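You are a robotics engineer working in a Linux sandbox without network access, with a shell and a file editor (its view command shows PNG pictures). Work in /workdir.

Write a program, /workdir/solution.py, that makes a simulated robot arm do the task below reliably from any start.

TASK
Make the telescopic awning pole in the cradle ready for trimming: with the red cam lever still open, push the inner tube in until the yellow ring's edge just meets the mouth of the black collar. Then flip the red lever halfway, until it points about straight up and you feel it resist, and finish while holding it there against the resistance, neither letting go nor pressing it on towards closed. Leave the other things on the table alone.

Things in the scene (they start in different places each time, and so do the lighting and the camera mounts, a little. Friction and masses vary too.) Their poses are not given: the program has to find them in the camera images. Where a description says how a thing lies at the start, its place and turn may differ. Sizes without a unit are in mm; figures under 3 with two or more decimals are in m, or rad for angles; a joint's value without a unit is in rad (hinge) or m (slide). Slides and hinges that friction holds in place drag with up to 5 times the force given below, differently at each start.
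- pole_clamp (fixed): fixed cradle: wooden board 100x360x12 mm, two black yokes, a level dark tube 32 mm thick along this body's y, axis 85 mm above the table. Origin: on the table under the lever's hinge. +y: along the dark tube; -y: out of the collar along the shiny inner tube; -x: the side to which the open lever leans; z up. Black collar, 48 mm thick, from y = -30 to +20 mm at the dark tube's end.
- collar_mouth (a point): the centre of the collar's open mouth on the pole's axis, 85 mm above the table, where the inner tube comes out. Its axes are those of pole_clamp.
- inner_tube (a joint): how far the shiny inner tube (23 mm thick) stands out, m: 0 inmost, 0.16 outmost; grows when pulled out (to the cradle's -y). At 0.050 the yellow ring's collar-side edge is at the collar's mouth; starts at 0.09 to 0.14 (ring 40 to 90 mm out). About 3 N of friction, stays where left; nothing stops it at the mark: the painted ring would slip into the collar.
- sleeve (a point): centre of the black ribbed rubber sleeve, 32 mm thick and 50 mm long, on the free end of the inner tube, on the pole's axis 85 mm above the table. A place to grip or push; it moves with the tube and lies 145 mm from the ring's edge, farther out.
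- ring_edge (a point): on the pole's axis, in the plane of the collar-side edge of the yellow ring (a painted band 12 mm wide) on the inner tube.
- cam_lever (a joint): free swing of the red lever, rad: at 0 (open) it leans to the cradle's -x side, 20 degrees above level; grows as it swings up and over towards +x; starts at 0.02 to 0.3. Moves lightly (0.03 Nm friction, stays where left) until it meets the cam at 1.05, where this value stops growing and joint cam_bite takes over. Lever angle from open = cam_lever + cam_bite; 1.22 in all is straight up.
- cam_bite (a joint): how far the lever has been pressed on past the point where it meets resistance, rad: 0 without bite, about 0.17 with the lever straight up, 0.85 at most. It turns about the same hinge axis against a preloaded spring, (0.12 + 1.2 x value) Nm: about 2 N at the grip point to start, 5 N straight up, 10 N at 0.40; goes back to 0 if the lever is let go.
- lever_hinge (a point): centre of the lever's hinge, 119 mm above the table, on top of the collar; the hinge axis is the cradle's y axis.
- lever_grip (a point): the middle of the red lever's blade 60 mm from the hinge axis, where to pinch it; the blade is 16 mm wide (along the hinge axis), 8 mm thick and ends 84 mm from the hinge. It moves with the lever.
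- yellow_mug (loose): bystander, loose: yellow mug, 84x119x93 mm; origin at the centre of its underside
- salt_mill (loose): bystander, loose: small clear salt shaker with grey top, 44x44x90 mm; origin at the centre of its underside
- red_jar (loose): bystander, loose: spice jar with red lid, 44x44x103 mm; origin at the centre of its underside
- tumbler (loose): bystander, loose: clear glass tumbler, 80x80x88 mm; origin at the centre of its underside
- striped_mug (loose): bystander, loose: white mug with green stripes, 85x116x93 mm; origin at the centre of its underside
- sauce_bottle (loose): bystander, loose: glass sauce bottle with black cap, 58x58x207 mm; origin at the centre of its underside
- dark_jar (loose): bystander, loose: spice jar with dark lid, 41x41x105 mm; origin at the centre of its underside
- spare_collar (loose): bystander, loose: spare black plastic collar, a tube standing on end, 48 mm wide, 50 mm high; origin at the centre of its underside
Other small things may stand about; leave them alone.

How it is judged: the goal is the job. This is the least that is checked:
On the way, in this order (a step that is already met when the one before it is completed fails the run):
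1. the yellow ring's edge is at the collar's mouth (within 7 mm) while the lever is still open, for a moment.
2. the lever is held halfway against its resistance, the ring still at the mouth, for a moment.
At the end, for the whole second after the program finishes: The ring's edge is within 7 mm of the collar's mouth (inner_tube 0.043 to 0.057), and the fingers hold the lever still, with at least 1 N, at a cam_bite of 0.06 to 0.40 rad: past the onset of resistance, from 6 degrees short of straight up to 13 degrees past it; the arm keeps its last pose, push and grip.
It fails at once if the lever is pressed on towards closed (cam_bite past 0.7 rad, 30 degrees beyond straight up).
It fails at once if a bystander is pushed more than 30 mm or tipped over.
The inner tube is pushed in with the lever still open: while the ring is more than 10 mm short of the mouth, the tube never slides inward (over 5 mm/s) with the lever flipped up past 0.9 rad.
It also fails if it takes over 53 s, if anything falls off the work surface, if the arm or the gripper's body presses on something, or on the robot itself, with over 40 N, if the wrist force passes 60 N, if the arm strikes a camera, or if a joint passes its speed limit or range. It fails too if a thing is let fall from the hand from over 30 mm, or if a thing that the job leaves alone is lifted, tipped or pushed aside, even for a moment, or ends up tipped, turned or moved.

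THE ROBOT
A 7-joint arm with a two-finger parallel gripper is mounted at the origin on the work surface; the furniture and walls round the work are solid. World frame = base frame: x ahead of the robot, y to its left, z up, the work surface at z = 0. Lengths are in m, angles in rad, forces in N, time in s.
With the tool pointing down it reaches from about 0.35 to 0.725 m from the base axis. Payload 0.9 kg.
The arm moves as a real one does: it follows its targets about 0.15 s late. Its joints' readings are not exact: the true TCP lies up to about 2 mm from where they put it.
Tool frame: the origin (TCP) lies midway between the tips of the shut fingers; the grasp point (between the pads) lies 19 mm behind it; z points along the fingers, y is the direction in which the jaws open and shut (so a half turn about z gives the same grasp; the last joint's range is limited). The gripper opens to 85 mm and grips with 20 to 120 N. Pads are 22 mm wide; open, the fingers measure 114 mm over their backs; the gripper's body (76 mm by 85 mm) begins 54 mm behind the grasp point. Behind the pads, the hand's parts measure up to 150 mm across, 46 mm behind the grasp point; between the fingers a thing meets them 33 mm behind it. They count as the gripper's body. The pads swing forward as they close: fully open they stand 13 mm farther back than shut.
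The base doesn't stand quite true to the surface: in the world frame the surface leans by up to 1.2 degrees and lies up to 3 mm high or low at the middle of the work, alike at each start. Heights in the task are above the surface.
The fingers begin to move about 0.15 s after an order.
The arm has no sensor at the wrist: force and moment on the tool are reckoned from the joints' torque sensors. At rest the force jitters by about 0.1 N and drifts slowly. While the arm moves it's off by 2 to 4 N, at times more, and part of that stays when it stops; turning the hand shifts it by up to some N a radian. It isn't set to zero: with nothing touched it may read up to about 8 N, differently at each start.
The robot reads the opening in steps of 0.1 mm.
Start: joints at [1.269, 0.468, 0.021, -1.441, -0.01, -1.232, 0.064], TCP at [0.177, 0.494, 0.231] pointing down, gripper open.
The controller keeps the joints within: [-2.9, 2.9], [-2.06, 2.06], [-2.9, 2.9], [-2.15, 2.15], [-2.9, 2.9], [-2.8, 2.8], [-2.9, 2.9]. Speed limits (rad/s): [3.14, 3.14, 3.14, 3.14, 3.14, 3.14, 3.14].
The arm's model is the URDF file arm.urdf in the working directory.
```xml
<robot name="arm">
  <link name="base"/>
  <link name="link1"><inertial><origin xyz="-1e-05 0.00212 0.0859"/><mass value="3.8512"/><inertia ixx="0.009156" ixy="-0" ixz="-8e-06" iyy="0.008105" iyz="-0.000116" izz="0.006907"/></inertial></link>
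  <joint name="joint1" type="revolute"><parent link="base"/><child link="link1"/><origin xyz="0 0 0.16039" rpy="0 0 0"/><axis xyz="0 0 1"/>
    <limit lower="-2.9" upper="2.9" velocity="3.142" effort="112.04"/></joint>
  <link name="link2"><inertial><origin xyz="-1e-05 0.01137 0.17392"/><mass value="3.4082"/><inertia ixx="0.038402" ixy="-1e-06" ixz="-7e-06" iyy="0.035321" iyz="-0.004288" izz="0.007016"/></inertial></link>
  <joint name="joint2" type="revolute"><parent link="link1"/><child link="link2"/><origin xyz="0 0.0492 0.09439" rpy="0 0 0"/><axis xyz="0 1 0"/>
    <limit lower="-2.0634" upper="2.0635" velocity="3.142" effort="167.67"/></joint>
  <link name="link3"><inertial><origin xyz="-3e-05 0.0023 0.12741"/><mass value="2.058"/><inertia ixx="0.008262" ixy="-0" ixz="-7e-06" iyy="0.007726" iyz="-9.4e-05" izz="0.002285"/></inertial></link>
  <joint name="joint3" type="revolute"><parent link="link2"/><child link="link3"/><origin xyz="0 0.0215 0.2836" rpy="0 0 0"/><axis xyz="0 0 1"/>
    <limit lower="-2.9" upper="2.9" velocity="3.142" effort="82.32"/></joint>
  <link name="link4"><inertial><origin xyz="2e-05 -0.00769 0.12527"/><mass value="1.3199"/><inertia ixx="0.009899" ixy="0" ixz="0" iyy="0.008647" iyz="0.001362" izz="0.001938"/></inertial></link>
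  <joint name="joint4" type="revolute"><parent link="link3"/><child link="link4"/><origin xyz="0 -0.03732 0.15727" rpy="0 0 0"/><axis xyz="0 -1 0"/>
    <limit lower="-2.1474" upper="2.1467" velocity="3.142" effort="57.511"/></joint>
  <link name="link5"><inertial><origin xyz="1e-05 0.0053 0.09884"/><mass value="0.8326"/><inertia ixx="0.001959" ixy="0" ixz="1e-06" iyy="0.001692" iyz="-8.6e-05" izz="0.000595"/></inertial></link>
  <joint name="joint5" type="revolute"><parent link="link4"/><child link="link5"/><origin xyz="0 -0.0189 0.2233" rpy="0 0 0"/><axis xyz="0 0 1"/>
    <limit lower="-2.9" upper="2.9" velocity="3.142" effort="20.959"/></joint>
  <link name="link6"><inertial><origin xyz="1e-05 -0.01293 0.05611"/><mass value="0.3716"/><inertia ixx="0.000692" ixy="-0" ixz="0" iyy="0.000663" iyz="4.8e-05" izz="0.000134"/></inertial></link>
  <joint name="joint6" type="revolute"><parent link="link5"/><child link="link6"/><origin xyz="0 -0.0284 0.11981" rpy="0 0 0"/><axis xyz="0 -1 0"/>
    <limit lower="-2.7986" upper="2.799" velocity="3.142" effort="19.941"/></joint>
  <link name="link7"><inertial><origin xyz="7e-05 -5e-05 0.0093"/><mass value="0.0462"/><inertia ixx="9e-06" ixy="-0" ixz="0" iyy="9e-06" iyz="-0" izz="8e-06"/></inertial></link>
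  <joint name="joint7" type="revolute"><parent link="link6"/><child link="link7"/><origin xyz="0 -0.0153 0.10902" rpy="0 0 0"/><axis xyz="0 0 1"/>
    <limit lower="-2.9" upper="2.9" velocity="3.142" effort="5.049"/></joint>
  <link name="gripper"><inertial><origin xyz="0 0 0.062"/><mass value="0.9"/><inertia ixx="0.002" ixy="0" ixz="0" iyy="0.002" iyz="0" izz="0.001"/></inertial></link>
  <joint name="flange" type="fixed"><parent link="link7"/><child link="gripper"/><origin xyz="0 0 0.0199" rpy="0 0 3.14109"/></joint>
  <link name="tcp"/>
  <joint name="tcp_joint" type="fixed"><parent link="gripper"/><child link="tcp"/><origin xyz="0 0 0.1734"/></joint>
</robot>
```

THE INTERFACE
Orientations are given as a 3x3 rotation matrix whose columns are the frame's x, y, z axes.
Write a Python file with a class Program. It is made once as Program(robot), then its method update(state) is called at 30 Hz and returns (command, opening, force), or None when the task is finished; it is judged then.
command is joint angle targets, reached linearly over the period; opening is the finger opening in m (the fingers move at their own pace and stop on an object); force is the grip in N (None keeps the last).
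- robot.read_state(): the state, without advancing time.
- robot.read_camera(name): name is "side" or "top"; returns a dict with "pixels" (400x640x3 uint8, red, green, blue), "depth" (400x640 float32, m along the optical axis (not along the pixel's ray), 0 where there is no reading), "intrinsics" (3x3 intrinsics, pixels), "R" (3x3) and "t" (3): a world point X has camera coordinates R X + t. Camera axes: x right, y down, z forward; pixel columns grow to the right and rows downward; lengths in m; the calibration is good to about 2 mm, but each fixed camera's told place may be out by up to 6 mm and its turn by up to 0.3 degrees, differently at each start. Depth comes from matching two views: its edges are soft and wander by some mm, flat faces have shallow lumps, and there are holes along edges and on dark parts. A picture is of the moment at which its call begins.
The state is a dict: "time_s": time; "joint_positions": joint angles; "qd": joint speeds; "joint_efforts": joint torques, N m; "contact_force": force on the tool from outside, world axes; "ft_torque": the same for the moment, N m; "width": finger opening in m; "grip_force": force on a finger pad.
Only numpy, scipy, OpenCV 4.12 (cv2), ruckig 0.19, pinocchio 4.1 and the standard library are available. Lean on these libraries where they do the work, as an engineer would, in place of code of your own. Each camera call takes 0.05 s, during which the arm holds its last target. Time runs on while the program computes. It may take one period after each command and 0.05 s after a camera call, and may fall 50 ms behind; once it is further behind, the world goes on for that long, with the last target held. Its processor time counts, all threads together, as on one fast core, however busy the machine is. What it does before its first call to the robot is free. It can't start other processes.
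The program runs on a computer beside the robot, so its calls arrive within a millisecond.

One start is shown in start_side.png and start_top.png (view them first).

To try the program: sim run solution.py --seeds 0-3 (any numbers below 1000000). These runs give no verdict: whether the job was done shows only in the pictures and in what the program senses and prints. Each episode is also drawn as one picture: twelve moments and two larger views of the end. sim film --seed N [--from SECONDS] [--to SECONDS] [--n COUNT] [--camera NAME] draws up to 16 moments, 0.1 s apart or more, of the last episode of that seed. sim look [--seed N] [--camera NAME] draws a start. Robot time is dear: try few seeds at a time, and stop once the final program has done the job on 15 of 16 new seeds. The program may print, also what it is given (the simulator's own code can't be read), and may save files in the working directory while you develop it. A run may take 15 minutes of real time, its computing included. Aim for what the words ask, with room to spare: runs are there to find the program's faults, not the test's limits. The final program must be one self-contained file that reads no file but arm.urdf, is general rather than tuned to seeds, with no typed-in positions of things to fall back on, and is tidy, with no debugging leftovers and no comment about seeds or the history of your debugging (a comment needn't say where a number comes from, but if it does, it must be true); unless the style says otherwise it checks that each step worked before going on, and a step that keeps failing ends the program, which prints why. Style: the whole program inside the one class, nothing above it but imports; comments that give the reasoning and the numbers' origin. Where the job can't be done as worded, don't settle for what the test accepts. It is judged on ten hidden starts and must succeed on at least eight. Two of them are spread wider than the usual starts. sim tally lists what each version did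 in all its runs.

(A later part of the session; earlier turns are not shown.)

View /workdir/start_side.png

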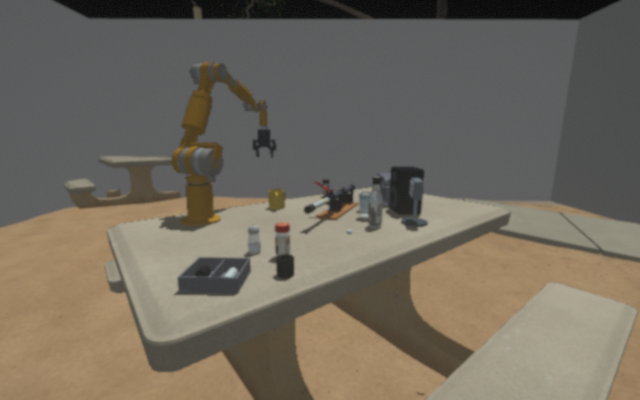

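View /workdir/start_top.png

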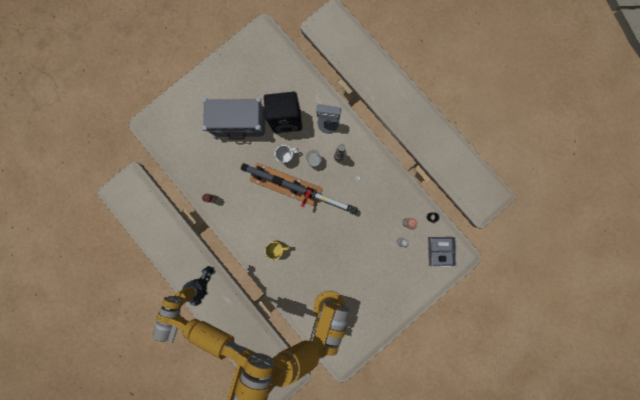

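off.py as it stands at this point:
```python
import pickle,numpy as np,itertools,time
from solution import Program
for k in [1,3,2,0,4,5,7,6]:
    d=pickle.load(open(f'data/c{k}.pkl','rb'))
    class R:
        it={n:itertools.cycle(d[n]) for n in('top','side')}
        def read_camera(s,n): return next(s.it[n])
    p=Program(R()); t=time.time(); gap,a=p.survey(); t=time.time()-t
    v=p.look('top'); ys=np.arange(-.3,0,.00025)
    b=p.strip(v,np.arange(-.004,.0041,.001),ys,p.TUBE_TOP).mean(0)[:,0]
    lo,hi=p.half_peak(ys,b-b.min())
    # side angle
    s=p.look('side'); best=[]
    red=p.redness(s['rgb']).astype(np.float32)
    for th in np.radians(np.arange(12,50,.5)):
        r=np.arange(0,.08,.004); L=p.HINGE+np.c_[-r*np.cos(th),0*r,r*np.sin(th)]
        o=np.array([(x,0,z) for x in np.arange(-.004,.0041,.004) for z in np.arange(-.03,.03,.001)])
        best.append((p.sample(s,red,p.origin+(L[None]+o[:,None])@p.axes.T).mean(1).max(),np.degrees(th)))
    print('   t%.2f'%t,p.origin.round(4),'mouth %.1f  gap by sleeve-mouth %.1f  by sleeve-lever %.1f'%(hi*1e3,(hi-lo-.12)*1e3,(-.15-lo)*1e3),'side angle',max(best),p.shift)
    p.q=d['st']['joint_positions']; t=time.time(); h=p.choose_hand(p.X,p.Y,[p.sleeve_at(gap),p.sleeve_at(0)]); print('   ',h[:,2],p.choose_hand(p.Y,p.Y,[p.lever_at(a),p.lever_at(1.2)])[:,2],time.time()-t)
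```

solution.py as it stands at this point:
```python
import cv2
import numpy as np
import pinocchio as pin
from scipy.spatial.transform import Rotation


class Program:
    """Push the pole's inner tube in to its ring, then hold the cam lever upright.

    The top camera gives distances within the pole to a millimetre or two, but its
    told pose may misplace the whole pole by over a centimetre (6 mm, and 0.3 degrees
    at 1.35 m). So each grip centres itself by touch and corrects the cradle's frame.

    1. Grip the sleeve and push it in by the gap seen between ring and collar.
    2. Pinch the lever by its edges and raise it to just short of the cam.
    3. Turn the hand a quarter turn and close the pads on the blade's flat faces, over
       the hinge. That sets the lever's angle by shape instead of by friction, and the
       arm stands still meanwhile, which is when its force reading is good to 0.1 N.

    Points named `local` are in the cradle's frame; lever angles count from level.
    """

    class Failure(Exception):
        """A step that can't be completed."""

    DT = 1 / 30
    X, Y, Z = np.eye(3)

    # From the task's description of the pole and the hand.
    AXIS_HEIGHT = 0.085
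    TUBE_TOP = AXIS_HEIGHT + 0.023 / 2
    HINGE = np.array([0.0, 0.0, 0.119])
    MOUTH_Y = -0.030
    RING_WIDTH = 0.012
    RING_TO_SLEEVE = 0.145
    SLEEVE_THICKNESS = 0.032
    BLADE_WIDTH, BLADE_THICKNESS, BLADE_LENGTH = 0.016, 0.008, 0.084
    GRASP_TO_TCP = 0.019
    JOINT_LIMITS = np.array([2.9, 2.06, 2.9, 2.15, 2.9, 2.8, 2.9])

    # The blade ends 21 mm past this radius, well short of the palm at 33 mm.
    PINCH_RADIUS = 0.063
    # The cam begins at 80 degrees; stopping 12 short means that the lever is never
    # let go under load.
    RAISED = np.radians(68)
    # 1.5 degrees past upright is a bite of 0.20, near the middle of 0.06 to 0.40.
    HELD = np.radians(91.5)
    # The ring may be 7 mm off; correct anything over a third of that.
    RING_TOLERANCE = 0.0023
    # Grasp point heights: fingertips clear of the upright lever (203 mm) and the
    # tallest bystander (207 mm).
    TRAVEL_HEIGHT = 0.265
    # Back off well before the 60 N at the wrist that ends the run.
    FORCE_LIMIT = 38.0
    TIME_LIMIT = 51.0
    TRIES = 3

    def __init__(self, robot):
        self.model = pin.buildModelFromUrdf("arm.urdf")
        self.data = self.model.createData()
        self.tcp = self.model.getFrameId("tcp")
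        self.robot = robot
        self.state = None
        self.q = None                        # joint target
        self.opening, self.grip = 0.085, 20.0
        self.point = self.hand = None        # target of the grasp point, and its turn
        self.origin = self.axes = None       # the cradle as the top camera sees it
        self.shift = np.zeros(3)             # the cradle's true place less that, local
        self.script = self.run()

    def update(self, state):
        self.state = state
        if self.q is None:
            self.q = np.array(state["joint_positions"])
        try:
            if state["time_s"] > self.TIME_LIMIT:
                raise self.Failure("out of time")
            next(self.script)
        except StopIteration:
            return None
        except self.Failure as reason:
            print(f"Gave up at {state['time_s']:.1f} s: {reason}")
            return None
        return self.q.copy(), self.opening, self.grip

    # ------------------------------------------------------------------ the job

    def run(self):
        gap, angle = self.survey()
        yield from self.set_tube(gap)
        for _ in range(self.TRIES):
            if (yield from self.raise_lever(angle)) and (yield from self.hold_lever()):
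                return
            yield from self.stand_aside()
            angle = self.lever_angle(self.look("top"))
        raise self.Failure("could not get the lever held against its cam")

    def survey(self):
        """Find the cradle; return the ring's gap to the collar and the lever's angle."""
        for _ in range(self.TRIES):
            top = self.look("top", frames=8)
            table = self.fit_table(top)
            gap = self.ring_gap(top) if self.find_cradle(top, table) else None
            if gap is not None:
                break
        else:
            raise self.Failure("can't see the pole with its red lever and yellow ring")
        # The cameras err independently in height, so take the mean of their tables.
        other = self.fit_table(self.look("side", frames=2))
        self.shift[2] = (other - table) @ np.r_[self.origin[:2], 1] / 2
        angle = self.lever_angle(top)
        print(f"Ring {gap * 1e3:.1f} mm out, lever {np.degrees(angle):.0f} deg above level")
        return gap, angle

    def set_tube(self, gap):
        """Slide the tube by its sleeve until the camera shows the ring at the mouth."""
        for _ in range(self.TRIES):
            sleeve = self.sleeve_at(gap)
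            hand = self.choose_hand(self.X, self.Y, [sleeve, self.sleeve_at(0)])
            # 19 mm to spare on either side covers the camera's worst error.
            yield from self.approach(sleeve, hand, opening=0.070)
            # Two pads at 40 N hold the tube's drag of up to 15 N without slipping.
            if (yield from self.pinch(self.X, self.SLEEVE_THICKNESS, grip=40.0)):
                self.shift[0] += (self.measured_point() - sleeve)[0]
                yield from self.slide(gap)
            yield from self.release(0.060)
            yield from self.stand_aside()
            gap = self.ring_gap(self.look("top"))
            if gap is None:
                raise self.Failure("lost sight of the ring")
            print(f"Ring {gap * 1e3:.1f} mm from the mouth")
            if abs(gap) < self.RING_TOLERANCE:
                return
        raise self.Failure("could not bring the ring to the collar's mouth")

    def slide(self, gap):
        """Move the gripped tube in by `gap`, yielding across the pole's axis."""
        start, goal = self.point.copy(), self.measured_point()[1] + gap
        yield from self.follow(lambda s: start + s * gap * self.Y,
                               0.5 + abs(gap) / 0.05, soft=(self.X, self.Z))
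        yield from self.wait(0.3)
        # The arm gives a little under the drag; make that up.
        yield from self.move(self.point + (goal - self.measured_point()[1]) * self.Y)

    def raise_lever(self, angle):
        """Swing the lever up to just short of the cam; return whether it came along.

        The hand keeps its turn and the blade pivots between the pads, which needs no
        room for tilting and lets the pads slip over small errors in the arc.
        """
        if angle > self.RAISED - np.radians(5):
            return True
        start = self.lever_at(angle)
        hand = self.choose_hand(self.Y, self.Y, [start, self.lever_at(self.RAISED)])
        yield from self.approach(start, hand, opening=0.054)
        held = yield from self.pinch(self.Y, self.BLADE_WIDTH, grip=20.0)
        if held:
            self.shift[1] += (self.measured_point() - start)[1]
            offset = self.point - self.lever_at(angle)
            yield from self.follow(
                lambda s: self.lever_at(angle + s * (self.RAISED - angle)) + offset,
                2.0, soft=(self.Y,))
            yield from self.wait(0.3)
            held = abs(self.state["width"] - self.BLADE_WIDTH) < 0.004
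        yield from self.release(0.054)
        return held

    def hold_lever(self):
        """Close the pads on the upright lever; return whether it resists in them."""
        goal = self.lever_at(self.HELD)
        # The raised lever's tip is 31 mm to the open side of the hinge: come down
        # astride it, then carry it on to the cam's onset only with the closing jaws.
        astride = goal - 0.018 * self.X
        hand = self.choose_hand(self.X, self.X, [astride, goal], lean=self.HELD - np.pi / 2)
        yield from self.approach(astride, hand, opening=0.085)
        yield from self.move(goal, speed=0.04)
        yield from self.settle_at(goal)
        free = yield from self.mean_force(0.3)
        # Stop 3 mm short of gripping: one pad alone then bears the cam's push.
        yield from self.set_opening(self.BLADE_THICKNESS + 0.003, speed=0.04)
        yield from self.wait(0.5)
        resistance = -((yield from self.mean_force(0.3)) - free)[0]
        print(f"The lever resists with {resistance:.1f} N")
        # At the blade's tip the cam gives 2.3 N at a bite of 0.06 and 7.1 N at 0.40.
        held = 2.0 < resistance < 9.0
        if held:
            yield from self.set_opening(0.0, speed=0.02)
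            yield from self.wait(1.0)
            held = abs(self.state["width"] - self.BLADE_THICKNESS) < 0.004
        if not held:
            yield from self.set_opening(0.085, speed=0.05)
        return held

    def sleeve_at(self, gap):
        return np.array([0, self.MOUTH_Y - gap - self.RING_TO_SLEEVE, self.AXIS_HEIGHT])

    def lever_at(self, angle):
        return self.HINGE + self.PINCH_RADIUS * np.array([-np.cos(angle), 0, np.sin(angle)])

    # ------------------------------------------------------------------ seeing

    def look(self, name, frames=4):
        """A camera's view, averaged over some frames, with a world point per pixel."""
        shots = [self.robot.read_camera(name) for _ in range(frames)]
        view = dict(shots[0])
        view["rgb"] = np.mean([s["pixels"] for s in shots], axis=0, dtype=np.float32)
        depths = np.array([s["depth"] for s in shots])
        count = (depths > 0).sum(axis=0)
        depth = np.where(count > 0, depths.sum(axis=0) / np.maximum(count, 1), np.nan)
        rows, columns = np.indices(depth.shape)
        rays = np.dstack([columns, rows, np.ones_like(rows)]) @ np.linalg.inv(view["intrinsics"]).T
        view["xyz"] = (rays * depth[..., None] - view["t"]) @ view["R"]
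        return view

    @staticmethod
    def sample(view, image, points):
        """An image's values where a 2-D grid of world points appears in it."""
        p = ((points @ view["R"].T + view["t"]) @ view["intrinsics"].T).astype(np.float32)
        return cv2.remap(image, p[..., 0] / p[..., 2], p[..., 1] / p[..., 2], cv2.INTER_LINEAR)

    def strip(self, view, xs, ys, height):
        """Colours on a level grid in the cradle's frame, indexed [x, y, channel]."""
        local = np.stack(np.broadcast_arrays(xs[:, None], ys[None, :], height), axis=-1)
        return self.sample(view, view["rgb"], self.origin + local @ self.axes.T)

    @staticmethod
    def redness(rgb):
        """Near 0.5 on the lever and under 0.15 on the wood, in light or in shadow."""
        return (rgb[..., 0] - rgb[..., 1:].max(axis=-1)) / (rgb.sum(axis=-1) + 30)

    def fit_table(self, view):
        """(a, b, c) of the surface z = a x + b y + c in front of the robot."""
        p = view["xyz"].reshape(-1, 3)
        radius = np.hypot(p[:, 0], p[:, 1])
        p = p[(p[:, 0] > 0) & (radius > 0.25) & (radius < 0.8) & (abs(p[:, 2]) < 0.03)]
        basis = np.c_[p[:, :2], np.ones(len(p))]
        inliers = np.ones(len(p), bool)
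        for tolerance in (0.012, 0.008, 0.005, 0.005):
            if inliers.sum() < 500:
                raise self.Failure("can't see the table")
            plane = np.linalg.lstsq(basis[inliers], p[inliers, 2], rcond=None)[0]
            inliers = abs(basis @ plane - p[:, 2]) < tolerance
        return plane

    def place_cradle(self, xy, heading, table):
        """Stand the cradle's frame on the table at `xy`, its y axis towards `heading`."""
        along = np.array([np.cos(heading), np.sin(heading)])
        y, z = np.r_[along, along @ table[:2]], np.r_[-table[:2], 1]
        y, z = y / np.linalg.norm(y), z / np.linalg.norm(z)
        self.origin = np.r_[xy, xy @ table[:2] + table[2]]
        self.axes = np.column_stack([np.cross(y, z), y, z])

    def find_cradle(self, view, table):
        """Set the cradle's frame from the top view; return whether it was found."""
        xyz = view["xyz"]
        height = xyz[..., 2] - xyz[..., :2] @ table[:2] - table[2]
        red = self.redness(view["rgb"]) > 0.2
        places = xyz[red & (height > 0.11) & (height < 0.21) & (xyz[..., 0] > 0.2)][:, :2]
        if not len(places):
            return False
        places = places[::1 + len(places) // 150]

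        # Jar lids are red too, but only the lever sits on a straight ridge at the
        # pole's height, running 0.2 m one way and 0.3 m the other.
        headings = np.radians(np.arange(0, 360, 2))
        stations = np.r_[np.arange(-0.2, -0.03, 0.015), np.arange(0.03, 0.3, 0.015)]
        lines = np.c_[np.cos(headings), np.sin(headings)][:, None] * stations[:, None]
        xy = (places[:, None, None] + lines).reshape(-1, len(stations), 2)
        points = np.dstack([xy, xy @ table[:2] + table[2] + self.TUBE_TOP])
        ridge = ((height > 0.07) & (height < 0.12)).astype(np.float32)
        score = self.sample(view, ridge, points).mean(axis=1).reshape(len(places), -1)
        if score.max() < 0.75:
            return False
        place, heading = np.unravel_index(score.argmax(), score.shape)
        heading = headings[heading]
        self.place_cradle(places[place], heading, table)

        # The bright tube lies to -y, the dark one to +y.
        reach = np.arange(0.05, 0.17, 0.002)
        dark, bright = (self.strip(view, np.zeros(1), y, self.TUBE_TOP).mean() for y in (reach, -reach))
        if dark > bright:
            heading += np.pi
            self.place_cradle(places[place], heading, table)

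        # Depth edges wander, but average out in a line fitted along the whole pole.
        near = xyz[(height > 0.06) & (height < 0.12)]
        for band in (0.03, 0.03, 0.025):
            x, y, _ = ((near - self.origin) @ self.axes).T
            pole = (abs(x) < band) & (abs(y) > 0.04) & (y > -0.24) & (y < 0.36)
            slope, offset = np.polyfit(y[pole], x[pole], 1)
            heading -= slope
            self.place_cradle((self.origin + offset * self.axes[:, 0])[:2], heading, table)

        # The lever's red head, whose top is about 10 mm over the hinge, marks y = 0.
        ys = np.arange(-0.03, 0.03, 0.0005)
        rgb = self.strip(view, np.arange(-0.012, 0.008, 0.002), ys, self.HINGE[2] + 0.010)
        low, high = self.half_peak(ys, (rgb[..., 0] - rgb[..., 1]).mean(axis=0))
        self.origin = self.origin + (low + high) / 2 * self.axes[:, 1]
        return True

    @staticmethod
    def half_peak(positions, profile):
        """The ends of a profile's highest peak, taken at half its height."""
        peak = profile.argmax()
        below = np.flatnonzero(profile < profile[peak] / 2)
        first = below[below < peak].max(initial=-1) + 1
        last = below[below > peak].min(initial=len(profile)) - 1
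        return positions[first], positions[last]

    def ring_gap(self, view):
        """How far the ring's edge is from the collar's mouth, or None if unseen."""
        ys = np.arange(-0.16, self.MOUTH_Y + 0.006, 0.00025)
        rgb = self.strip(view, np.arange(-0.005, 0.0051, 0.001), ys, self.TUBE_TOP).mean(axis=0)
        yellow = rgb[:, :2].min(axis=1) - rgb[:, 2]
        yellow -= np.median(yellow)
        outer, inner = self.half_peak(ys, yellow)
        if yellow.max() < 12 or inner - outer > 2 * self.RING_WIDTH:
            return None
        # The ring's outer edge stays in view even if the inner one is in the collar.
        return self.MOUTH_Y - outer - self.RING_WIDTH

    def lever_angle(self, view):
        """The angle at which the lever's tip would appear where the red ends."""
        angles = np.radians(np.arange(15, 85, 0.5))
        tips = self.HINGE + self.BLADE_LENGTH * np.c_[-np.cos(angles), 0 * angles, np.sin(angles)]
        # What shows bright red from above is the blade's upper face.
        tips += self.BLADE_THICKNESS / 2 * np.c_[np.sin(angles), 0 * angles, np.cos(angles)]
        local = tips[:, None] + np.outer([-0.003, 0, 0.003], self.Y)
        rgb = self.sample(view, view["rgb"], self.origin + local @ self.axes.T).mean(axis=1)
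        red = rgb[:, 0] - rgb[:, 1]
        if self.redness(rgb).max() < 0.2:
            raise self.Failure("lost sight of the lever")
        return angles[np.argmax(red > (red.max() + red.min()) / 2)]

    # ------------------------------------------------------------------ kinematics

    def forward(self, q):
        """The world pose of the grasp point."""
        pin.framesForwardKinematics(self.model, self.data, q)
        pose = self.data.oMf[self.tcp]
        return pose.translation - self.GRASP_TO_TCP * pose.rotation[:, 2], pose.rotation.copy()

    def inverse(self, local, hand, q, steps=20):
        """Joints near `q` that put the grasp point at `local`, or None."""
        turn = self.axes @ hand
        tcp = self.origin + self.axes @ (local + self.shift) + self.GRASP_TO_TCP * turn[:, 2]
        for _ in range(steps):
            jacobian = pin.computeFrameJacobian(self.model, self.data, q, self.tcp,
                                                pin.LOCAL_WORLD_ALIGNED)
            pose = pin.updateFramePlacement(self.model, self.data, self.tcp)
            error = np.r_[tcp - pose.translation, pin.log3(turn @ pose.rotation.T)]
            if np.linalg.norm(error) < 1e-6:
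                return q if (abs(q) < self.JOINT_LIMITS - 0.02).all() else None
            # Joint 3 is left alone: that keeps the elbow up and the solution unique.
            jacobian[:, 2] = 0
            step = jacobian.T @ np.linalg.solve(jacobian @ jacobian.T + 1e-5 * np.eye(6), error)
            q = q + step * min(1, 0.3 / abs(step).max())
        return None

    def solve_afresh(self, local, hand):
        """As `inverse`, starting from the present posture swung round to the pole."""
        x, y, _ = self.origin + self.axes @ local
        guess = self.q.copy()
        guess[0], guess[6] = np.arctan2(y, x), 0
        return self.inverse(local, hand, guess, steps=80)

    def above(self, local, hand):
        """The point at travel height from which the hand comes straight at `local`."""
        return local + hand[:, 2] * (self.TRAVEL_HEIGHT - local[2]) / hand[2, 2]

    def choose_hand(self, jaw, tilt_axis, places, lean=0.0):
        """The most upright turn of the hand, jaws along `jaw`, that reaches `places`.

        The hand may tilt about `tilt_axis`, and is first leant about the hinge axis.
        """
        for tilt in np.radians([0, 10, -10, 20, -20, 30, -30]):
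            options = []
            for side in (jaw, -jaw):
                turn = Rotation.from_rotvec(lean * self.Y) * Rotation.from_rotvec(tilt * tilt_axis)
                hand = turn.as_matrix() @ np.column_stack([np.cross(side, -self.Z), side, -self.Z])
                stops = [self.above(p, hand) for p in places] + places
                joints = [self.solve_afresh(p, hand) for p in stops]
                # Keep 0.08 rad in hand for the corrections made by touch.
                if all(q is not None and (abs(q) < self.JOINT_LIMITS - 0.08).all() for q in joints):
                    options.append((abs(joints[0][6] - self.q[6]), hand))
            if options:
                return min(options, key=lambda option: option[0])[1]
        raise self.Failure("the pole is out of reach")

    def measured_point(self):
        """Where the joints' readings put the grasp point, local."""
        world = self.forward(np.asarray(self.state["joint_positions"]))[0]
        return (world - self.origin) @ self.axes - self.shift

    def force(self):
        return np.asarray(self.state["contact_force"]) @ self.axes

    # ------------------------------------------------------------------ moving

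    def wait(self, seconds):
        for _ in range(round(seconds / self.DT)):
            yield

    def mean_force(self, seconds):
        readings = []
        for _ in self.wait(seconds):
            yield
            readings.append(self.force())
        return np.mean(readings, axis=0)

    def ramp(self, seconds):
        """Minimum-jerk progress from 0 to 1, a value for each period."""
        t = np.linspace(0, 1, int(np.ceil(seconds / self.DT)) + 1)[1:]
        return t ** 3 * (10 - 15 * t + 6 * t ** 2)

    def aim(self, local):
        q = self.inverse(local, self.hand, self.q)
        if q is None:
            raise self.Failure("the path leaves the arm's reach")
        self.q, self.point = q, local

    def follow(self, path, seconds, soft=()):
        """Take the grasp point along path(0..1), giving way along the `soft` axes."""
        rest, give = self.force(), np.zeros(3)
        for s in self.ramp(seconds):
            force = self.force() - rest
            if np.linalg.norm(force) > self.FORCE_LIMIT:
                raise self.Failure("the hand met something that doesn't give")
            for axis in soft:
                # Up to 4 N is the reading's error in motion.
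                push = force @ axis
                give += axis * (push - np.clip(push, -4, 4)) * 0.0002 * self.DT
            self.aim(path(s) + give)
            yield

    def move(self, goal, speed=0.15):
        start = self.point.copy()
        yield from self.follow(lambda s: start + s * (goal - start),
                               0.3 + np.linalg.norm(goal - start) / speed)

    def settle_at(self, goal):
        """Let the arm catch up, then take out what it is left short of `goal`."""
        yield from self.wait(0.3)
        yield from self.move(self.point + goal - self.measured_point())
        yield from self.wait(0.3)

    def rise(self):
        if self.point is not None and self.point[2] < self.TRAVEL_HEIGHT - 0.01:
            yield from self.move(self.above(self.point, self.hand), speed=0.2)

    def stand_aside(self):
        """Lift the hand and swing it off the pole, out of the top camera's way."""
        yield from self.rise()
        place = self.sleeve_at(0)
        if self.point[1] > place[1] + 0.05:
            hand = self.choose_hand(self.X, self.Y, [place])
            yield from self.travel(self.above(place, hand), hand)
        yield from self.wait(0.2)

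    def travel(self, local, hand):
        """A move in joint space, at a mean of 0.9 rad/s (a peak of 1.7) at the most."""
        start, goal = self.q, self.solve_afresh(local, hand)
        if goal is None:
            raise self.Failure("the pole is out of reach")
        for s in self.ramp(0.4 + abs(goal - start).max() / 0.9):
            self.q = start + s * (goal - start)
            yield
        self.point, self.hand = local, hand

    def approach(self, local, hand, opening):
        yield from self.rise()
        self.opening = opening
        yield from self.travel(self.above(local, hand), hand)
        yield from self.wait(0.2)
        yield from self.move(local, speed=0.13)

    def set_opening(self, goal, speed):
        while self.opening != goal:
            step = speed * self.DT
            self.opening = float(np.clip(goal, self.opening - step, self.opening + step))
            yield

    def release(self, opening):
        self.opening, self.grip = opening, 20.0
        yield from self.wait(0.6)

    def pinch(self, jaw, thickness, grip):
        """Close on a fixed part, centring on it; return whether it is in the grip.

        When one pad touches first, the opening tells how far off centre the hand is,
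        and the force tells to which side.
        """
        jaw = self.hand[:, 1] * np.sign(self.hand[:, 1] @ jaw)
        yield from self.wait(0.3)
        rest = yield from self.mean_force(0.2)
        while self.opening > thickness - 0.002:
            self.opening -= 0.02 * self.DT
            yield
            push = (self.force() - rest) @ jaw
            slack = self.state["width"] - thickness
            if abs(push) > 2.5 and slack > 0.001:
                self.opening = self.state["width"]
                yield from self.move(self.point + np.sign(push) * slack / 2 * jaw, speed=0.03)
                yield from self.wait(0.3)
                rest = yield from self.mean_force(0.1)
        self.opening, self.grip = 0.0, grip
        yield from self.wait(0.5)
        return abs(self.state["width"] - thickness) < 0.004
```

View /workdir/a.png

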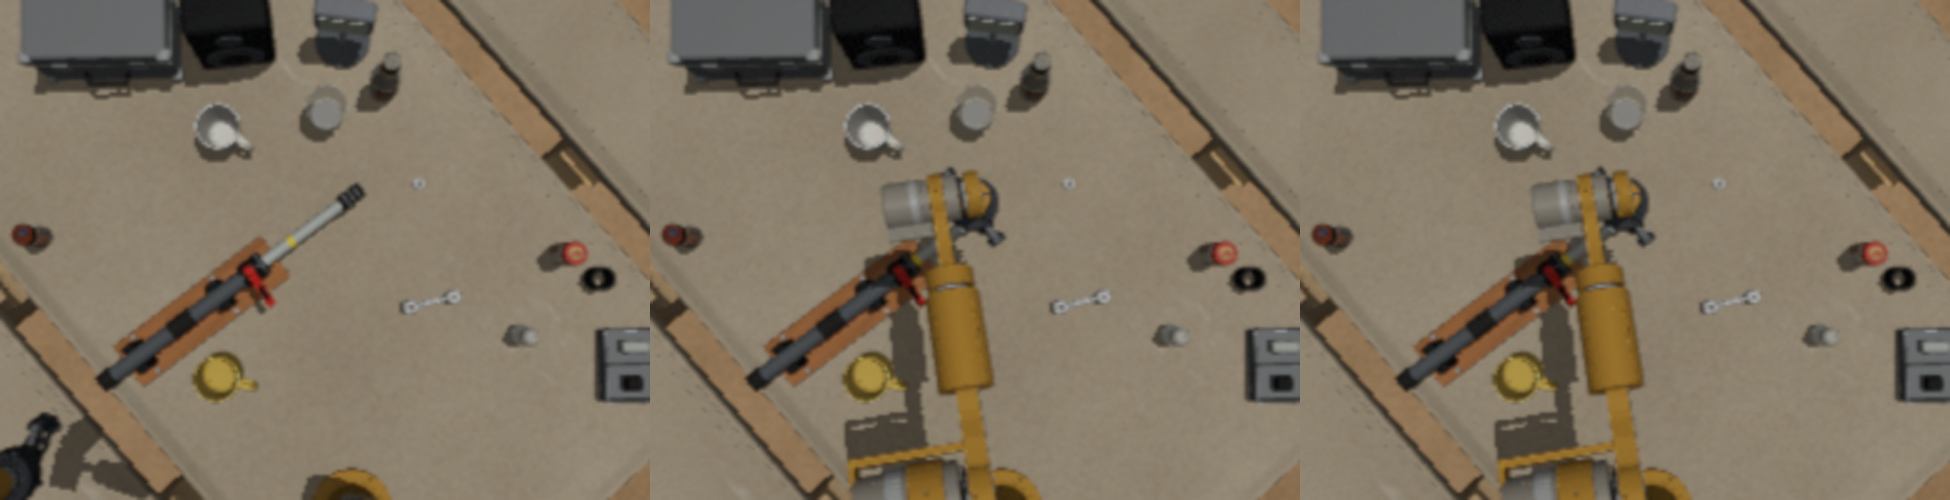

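```bash
cd /workdir; python3 - <<'E'
s=open('solution.py').read()
def rep(a,b):
    global s
    assert s.count(a)==1,a
    s=s.replace(a,b)
rep("""                self.shift[0] += (self.measured_point() - sleeve)[0]
                yield from self.slide(gap)
""","""                yield from self.slide(gap)
                self.correct_frame(self.X, sleeve)
""")
rep("""            self.shift[1] += (self.measured_point() - start)[1]
            offset = self.point - self.lever_at(angle)
""","""            self.correct_frame(self.Y, start)
            offset = self.point - start
""")
rep("""    def sleeve_at(self, gap):""","""    def correct_frame(self, axis, part):
        \"\"\"The jaws are centred on `part`: shift the frame along `axis` to agree.\"\"\"
        error = axis * ((self.measured_point() - part) @ axis)
        self.shift = self.shift + error
        self.point = self.point - error

    def sleeve_at(self, gap):""")
rep("""        yield from self.rise()
        place = self.sleeve_at(0)
        if self.point[1] > place[1] + 0.05:
            hand = self.choose_hand(self.X, self.Y, [place])
            yield from self.travel(self.above(place, hand), hand)
        yield from self.wait(0.2)

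    def travel(self, local, hand):
        \"\"\"A move in joint space, at a mean of 0.9 rad/s (a peak of 1.7) at the most.\"\"\"
        start, goal = self.q, self.solve_afresh(local, hand)
        if goal is None:
            raise self.Failure("the pole is out of reach")
        for s in self.ramp(0.4 + abs(goal - start).max() / 0.9):
            self.q = start + s * (goal - start)
            yield
        self.point, self.hand = local, hand

    def approach(self, local, hand, opening):
        yield from self.rise()
        self.opening = opening
        yield from self.travel(self.above(local, hand), hand)
        yield from self.wait(0.2)
""","""        yield from self.rise()
        collar, sleeve = (np.arctan2(*(self.origin + self.axes @ p)[1::-1])
                          for p in (self.HINGE, self.sleeve_at(0)))
        # 0.6 rad round from the collar puts the arm at least 0.2 m from it.
        yield from self.travel(np.r_[collar + np.copysign(0.6, sleeve - collar), self.q[1:]])
        yield from self.wait(0.2)

    def travel(self, goal):
        \"\"\"A move in joint space, peaking under 2.1 of the 3.14 rad/s allowed.\"\"\"
        start = self.q
        for s in self.ramp(0.4 + abs(goal - start).max() / 1.1):
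            self.q = start + s * (goal - start)
            yield
        self.point = None

    def approach(self, local, hand, opening):
        \"\"\"Go over everything to above `local`, then down along the fingers.\"\"\"
        yield from self.rise()
        self.opening = opening
        over = self.above(local, hand)
        goal = self.solve_afresh(over, hand)
        if goal is None:
            raise self.Failure("the pole is out of reach")
        yield from self.travel(goal)
        self.point, self.hand = over, hand
        yield from self.wait(0.1)
""")
rep("""        if self.point is not None and self.point[2] < self.TRAVEL_HEIGHT - 0.01:""","""        if self.point is not None:""")
rep("""        # The bright tube lies to -y, the dark one to +y.
        reach = np.arange(0.05, 0.17, 0.002)
        dark, bright = (self.strip(view, np.zeros(1), y, self.TUBE_TOP).mean() for y in (reach, -reach))
        if dark > bright:
            heading += np.pi
            self.place_cradle(places[place], heading, table)

""","")
rep("""            heading -= slope
            self.place_cradle((self.origin + offset * self.axes[:, 0])[:2], heading, table)
""","""            heading -= slope
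            # The open lever leans to -x, which tells the pole's two ends apart.
            x, y = ((places - self.origin[:2]) @ self.axes[:2, :2]).T
            if (x[(abs(x) < 0.11) & (abs(y) < 0.03)] - offset).mean() > 0:
                heading += np.pi
            self.place_cradle((self.origin + offset * self.axes[:, 0])[:2], heading, table)
""")
rep("(rgb[..., 0] - rgb[..., 1]).mean(axis=0))","self.redness(rgb.mean(axis=0)))")
rep("""        yellow = rgb[:, :2].min(axis=1) - rgb[:, 2]
        yellow -= np.median(yellow)
        outer, inner = self.half_peak(ys, yellow)
        if yellow.max() < 12 or inner""","""        # A ratio, so that shadows on the tube don't move the ring's edges.
        warm = rgb[:, :2].min(axis=1)
        yellow = (warm - rgb[:, 2]) / (warm + 15)
        yellow -= np.median(yellow)
        outer, inner = self.half_peak(ys, yellow)
        if yellow.max() < 0.12 or inner""")
rep("self.opening -= 0.02 * self.DT","self.opening -= 0.025 * self.DT")
rep("2.0 < resistance < 9.0","2.3 < resistance < 7.1")
open('solution.py','w').write(s)
E
python3 off.py | grep -v '\[ 0.  0'
cat > chk.py <<'E'
# independent check of the ring from the sleeve's edge, and crops of the end
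import pickle,sys,numpy as np,cv2,glob,os
from solution import Program
fs=sorted(glob.glob('log/*.pkl'),key=os.path.getmtime)[-int(sys.argv[1]):]
rows=[]
for f in fs:
    d=pickle.load(open(f,'rb')); p=Program(None); p.origin,p.axes=d['origin'],d['axes']
    tops=[v for _,n,v in d['views'] if n=='top']; v=tops[-2]; s=[v for _,n,v in d['views'] if n=='side'][-1]
    ys=np.arange(-.175,-.125,.00025); b=p.strip(v,np.arange(-.004,.0041,.001),ys,p.TUBE_TOP).mean(0)[:,0]
    e=ys[np.argmax(b>(b[-30:].mean()+b[:60].mean())/2)]
    L=d['log']; w=[r for r in L if r['ph']=='hold_lever/mean_force']
    last=np.array([r['p'] for r in L[-20:]])*1e3
    print(f,'ring %.1f'%(1e3*(p.ring_gap(v) or 0)),'by sleeve %.1f'%((-.15-e)*1e3),'final dF',(L[-1]['F']-w[0]['F']).round(1) if w else '', 'x %.1f'%(L[-1]['p'][0]-d['shift'][0]).__mul__(1e3),'drift',np.ptp(last,axis=0).round(2),'cpu',round(np.sort([r['cpu'] for r in L])[-4],3))
    a=p.strip(v,np.arange(-.09,.06,.0006),np.arange(-.22,.04,.0006),.096)[...,::-1].astype(np.uint8)
    c=s['intrinsics']@(s['R']@(p.origin+[0,0,.16])+s['t']); u,w_=int(c[0]/c[2]),int(c[1]/c[2])
    b=cv2.resize(np.clip(s['rgb'][w_-25:w_+25,u-25:u+25,::-1]*1.4,0,255).astype(np.uint8),(a.shape[0],)*2,interpolation=cv2.INTER_CUBIC)
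    rows.append(np.hstack([a,b]))
while len(rows)%2: rows.append(rows[0]*0)
cv2.imwrite('a.png',np.vstack([np.hstack(rows[i:i+2]) for i in range(0,len(rows),2)]))
E
cat solution.py devtail.py > dev.py; sim run dev.py --seeds 1,5,112,123; python3 chk.py 4
```

View /workdir/a.png

```text
Ring 80.0 mm out, lever 34 deg above level
   t0.40 [0.5517 0.0188 0.0039] mouth -31.0  gap by sleeve-mouth 80.7  by sleeve-lever 81.8 side angle (np.float32(0.20866331), np.float64(35.5)) [ 0.00000000e+00  0.00000000e+00 -6.34767791e-05]
Ring 56.0 mm out, lever 29 deg above level
   t0.34 [ 0.4605  0.1857 -0.0034] mouth -30.3  gap by sleeve-mouth 54.5  by sleeve-lever 54.8 side angle (np.float32(0.16539222), np.float64(30.5)) [0.        0.        0.0023335]
Ring 69.7 mm out, lever 30 deg above level
   t0.16 [0.6061 0.1518 0.0046] mouth -31.8  gap by sleeve-mouth 68.7  by sleeve-lever 70.5 side angle (np.float32(0.13896458), np.float64(28.500000000000004)) [0.         0.         0.00211519]
Ring 44.0 mm out, lever 26 deg above level
   t0.41 [ 0.4892 -0.0269  0.0031] mouth -29.5  gap by sleeve-mouth 44.5  by sleeve-lever 44.0 side angle (np.float32(0.22728005), np.float64(25.5)) [ 0.          0.         -0.00357229]
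Ring 69.7 mm out, lever 28 deg above level
   t0.35 [0.589  0.0496 0.001 ] mouth -28.3  gap by sleeve-mouth 71.7  by sleeve-lever 70.0 side angle (np.float32(0.22189614), np.float64(29.500000000000004)) [0.         0.         0.00167286]
Ring 42.2 mm out, lever 29 deg above level
   t0.45 [ 0.6449  0.0211 -0.0046] mouth -28.0  gap by sleeve-mouth 46.0  by sleeve-lever 44.0 side angle (np.float32(0.2540778), np.float64(26.5)) [0.         0.         0.00661639]
Ring 88.5 mm out, lever 30 deg above level
   t0.43 [0.4617 0.1376 0.0017] mouth -30.3  gap by sleeve-mouth 89.0  by sleeve-lever 89.3 side angle (np.float32(0.16481124), np.float64(28.500000000000004)) [0.         0.         0.00010728]
Ring 54.5 mm out, lever 34 deg above level
   t0.38 [0.6169 0.0969 0.0051] mouth -28.3  gap by sleeve-mouth 57.2  by sleeve-lever 55.5 side angle (np.float32(0.18487257), np.float64(32.5)) [0.         0.         0.00030825]
seed 1: ran (33.64 s, 0.07 s of it while the program computed)
  peaks (forces smoothed over 0.04 s; joint_speed as a share of its limit): {'wrist_N': 15.18, 'joint_speed': 0.48}
  printed:
    Ring 55.7 mm out, lever 28 deg above level
    Ring -0.3 mm from the mouth
    The lever resists with 3.4 N
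    log/461_186.pkl shift [-0.4 -7.5  2.3] yaw 35.9 w 0.00784 grip 20.881191515363753
seed 5: ran (31.67 s)
  peaks (forces smoothed over 0.04 s; joint_speed as a share of its limit): {'wrist_N': 13.8, 'joint_speed': 0.51}
  printed:
    Ring 42.2 mm out, lever 28 deg above level
    Ring 0.5 mm from the mouth
    The lever resists with 4.5 N
    log/645_21.pkl shift [ 0.4 -0.3  6.7] yaw -2.8 w 0.007699999999999999 grip 20.886850487440825
seed 112: ran (33.47 s, 0.07 s of it while the program computed)
  peaks (forces smoothed over 0.04 s; joint_speed as a share of its limit): {'wrist_N': 29.26, 'joint_speed': 0.47}
  printed:
    Ring 42.7 mm out, lever 27 deg above level
    Ring -0.3 mm from the mouth
    The lever resists with 4.6 N
    log/448_178.pkl shift [-1.5 -6.6 -0.4] yaw -7.5 w 0.007699999999999999 grip 20.249547846615314
seed 123: ran (33.98 s, 0.22 s of it while the program computed)
  peaks (forces smoothed over 0.04 s; joint_speed as a share of its limit): {'wrist_N': 14.92, 'joint_speed': 0.52}
  printed:
    Ring 49.2 mm out, lever 32 deg above level
    Ring -1.0 mm from the mouth
    The lever resists with 3.8 N
    log/512_-29.pkl shift [-2.1 -7.6  4.6] yaw -30.9 w 0.00784 grip 19.443013072013855
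seed 1 drawn, picture: /workdir/pics/film_14_1.png
seed 5 drawn, picture: /workdir/pics/film_14_5.png
seed 112 drawn, picture: /workdir/pics/film_14_112.png
seed 123 drawn, picture: /workdir/pics/film_14_123.png
4 run
log/645_21.pkl ring 0.5 by sleeve 0.7 final dF [-3.  -0.3  3.1] x 0.8 drift [0.02 0.03 0.05] cpu 0.001
log/461_186.pkl ring -0.3 by sleeve -0.3 final dF [-1.2 -0.   2.7] x 1.0 drift [0.03 0.04 0.04] cpu 0.001
log/512_-29.pkl ring -1.0 by sleeve -0.3 final dF [ 1.2  1.6 -1.4] x 1.5 drift [0.03 0.03 0.03] cpu 0.001
log/448_178.pkl ring -0.3 by sleeve 1.5 final dF [-0.6  2.7 -0.7] x 1.3 drift [0.03 0.04 0.02] cpu 0.001
```

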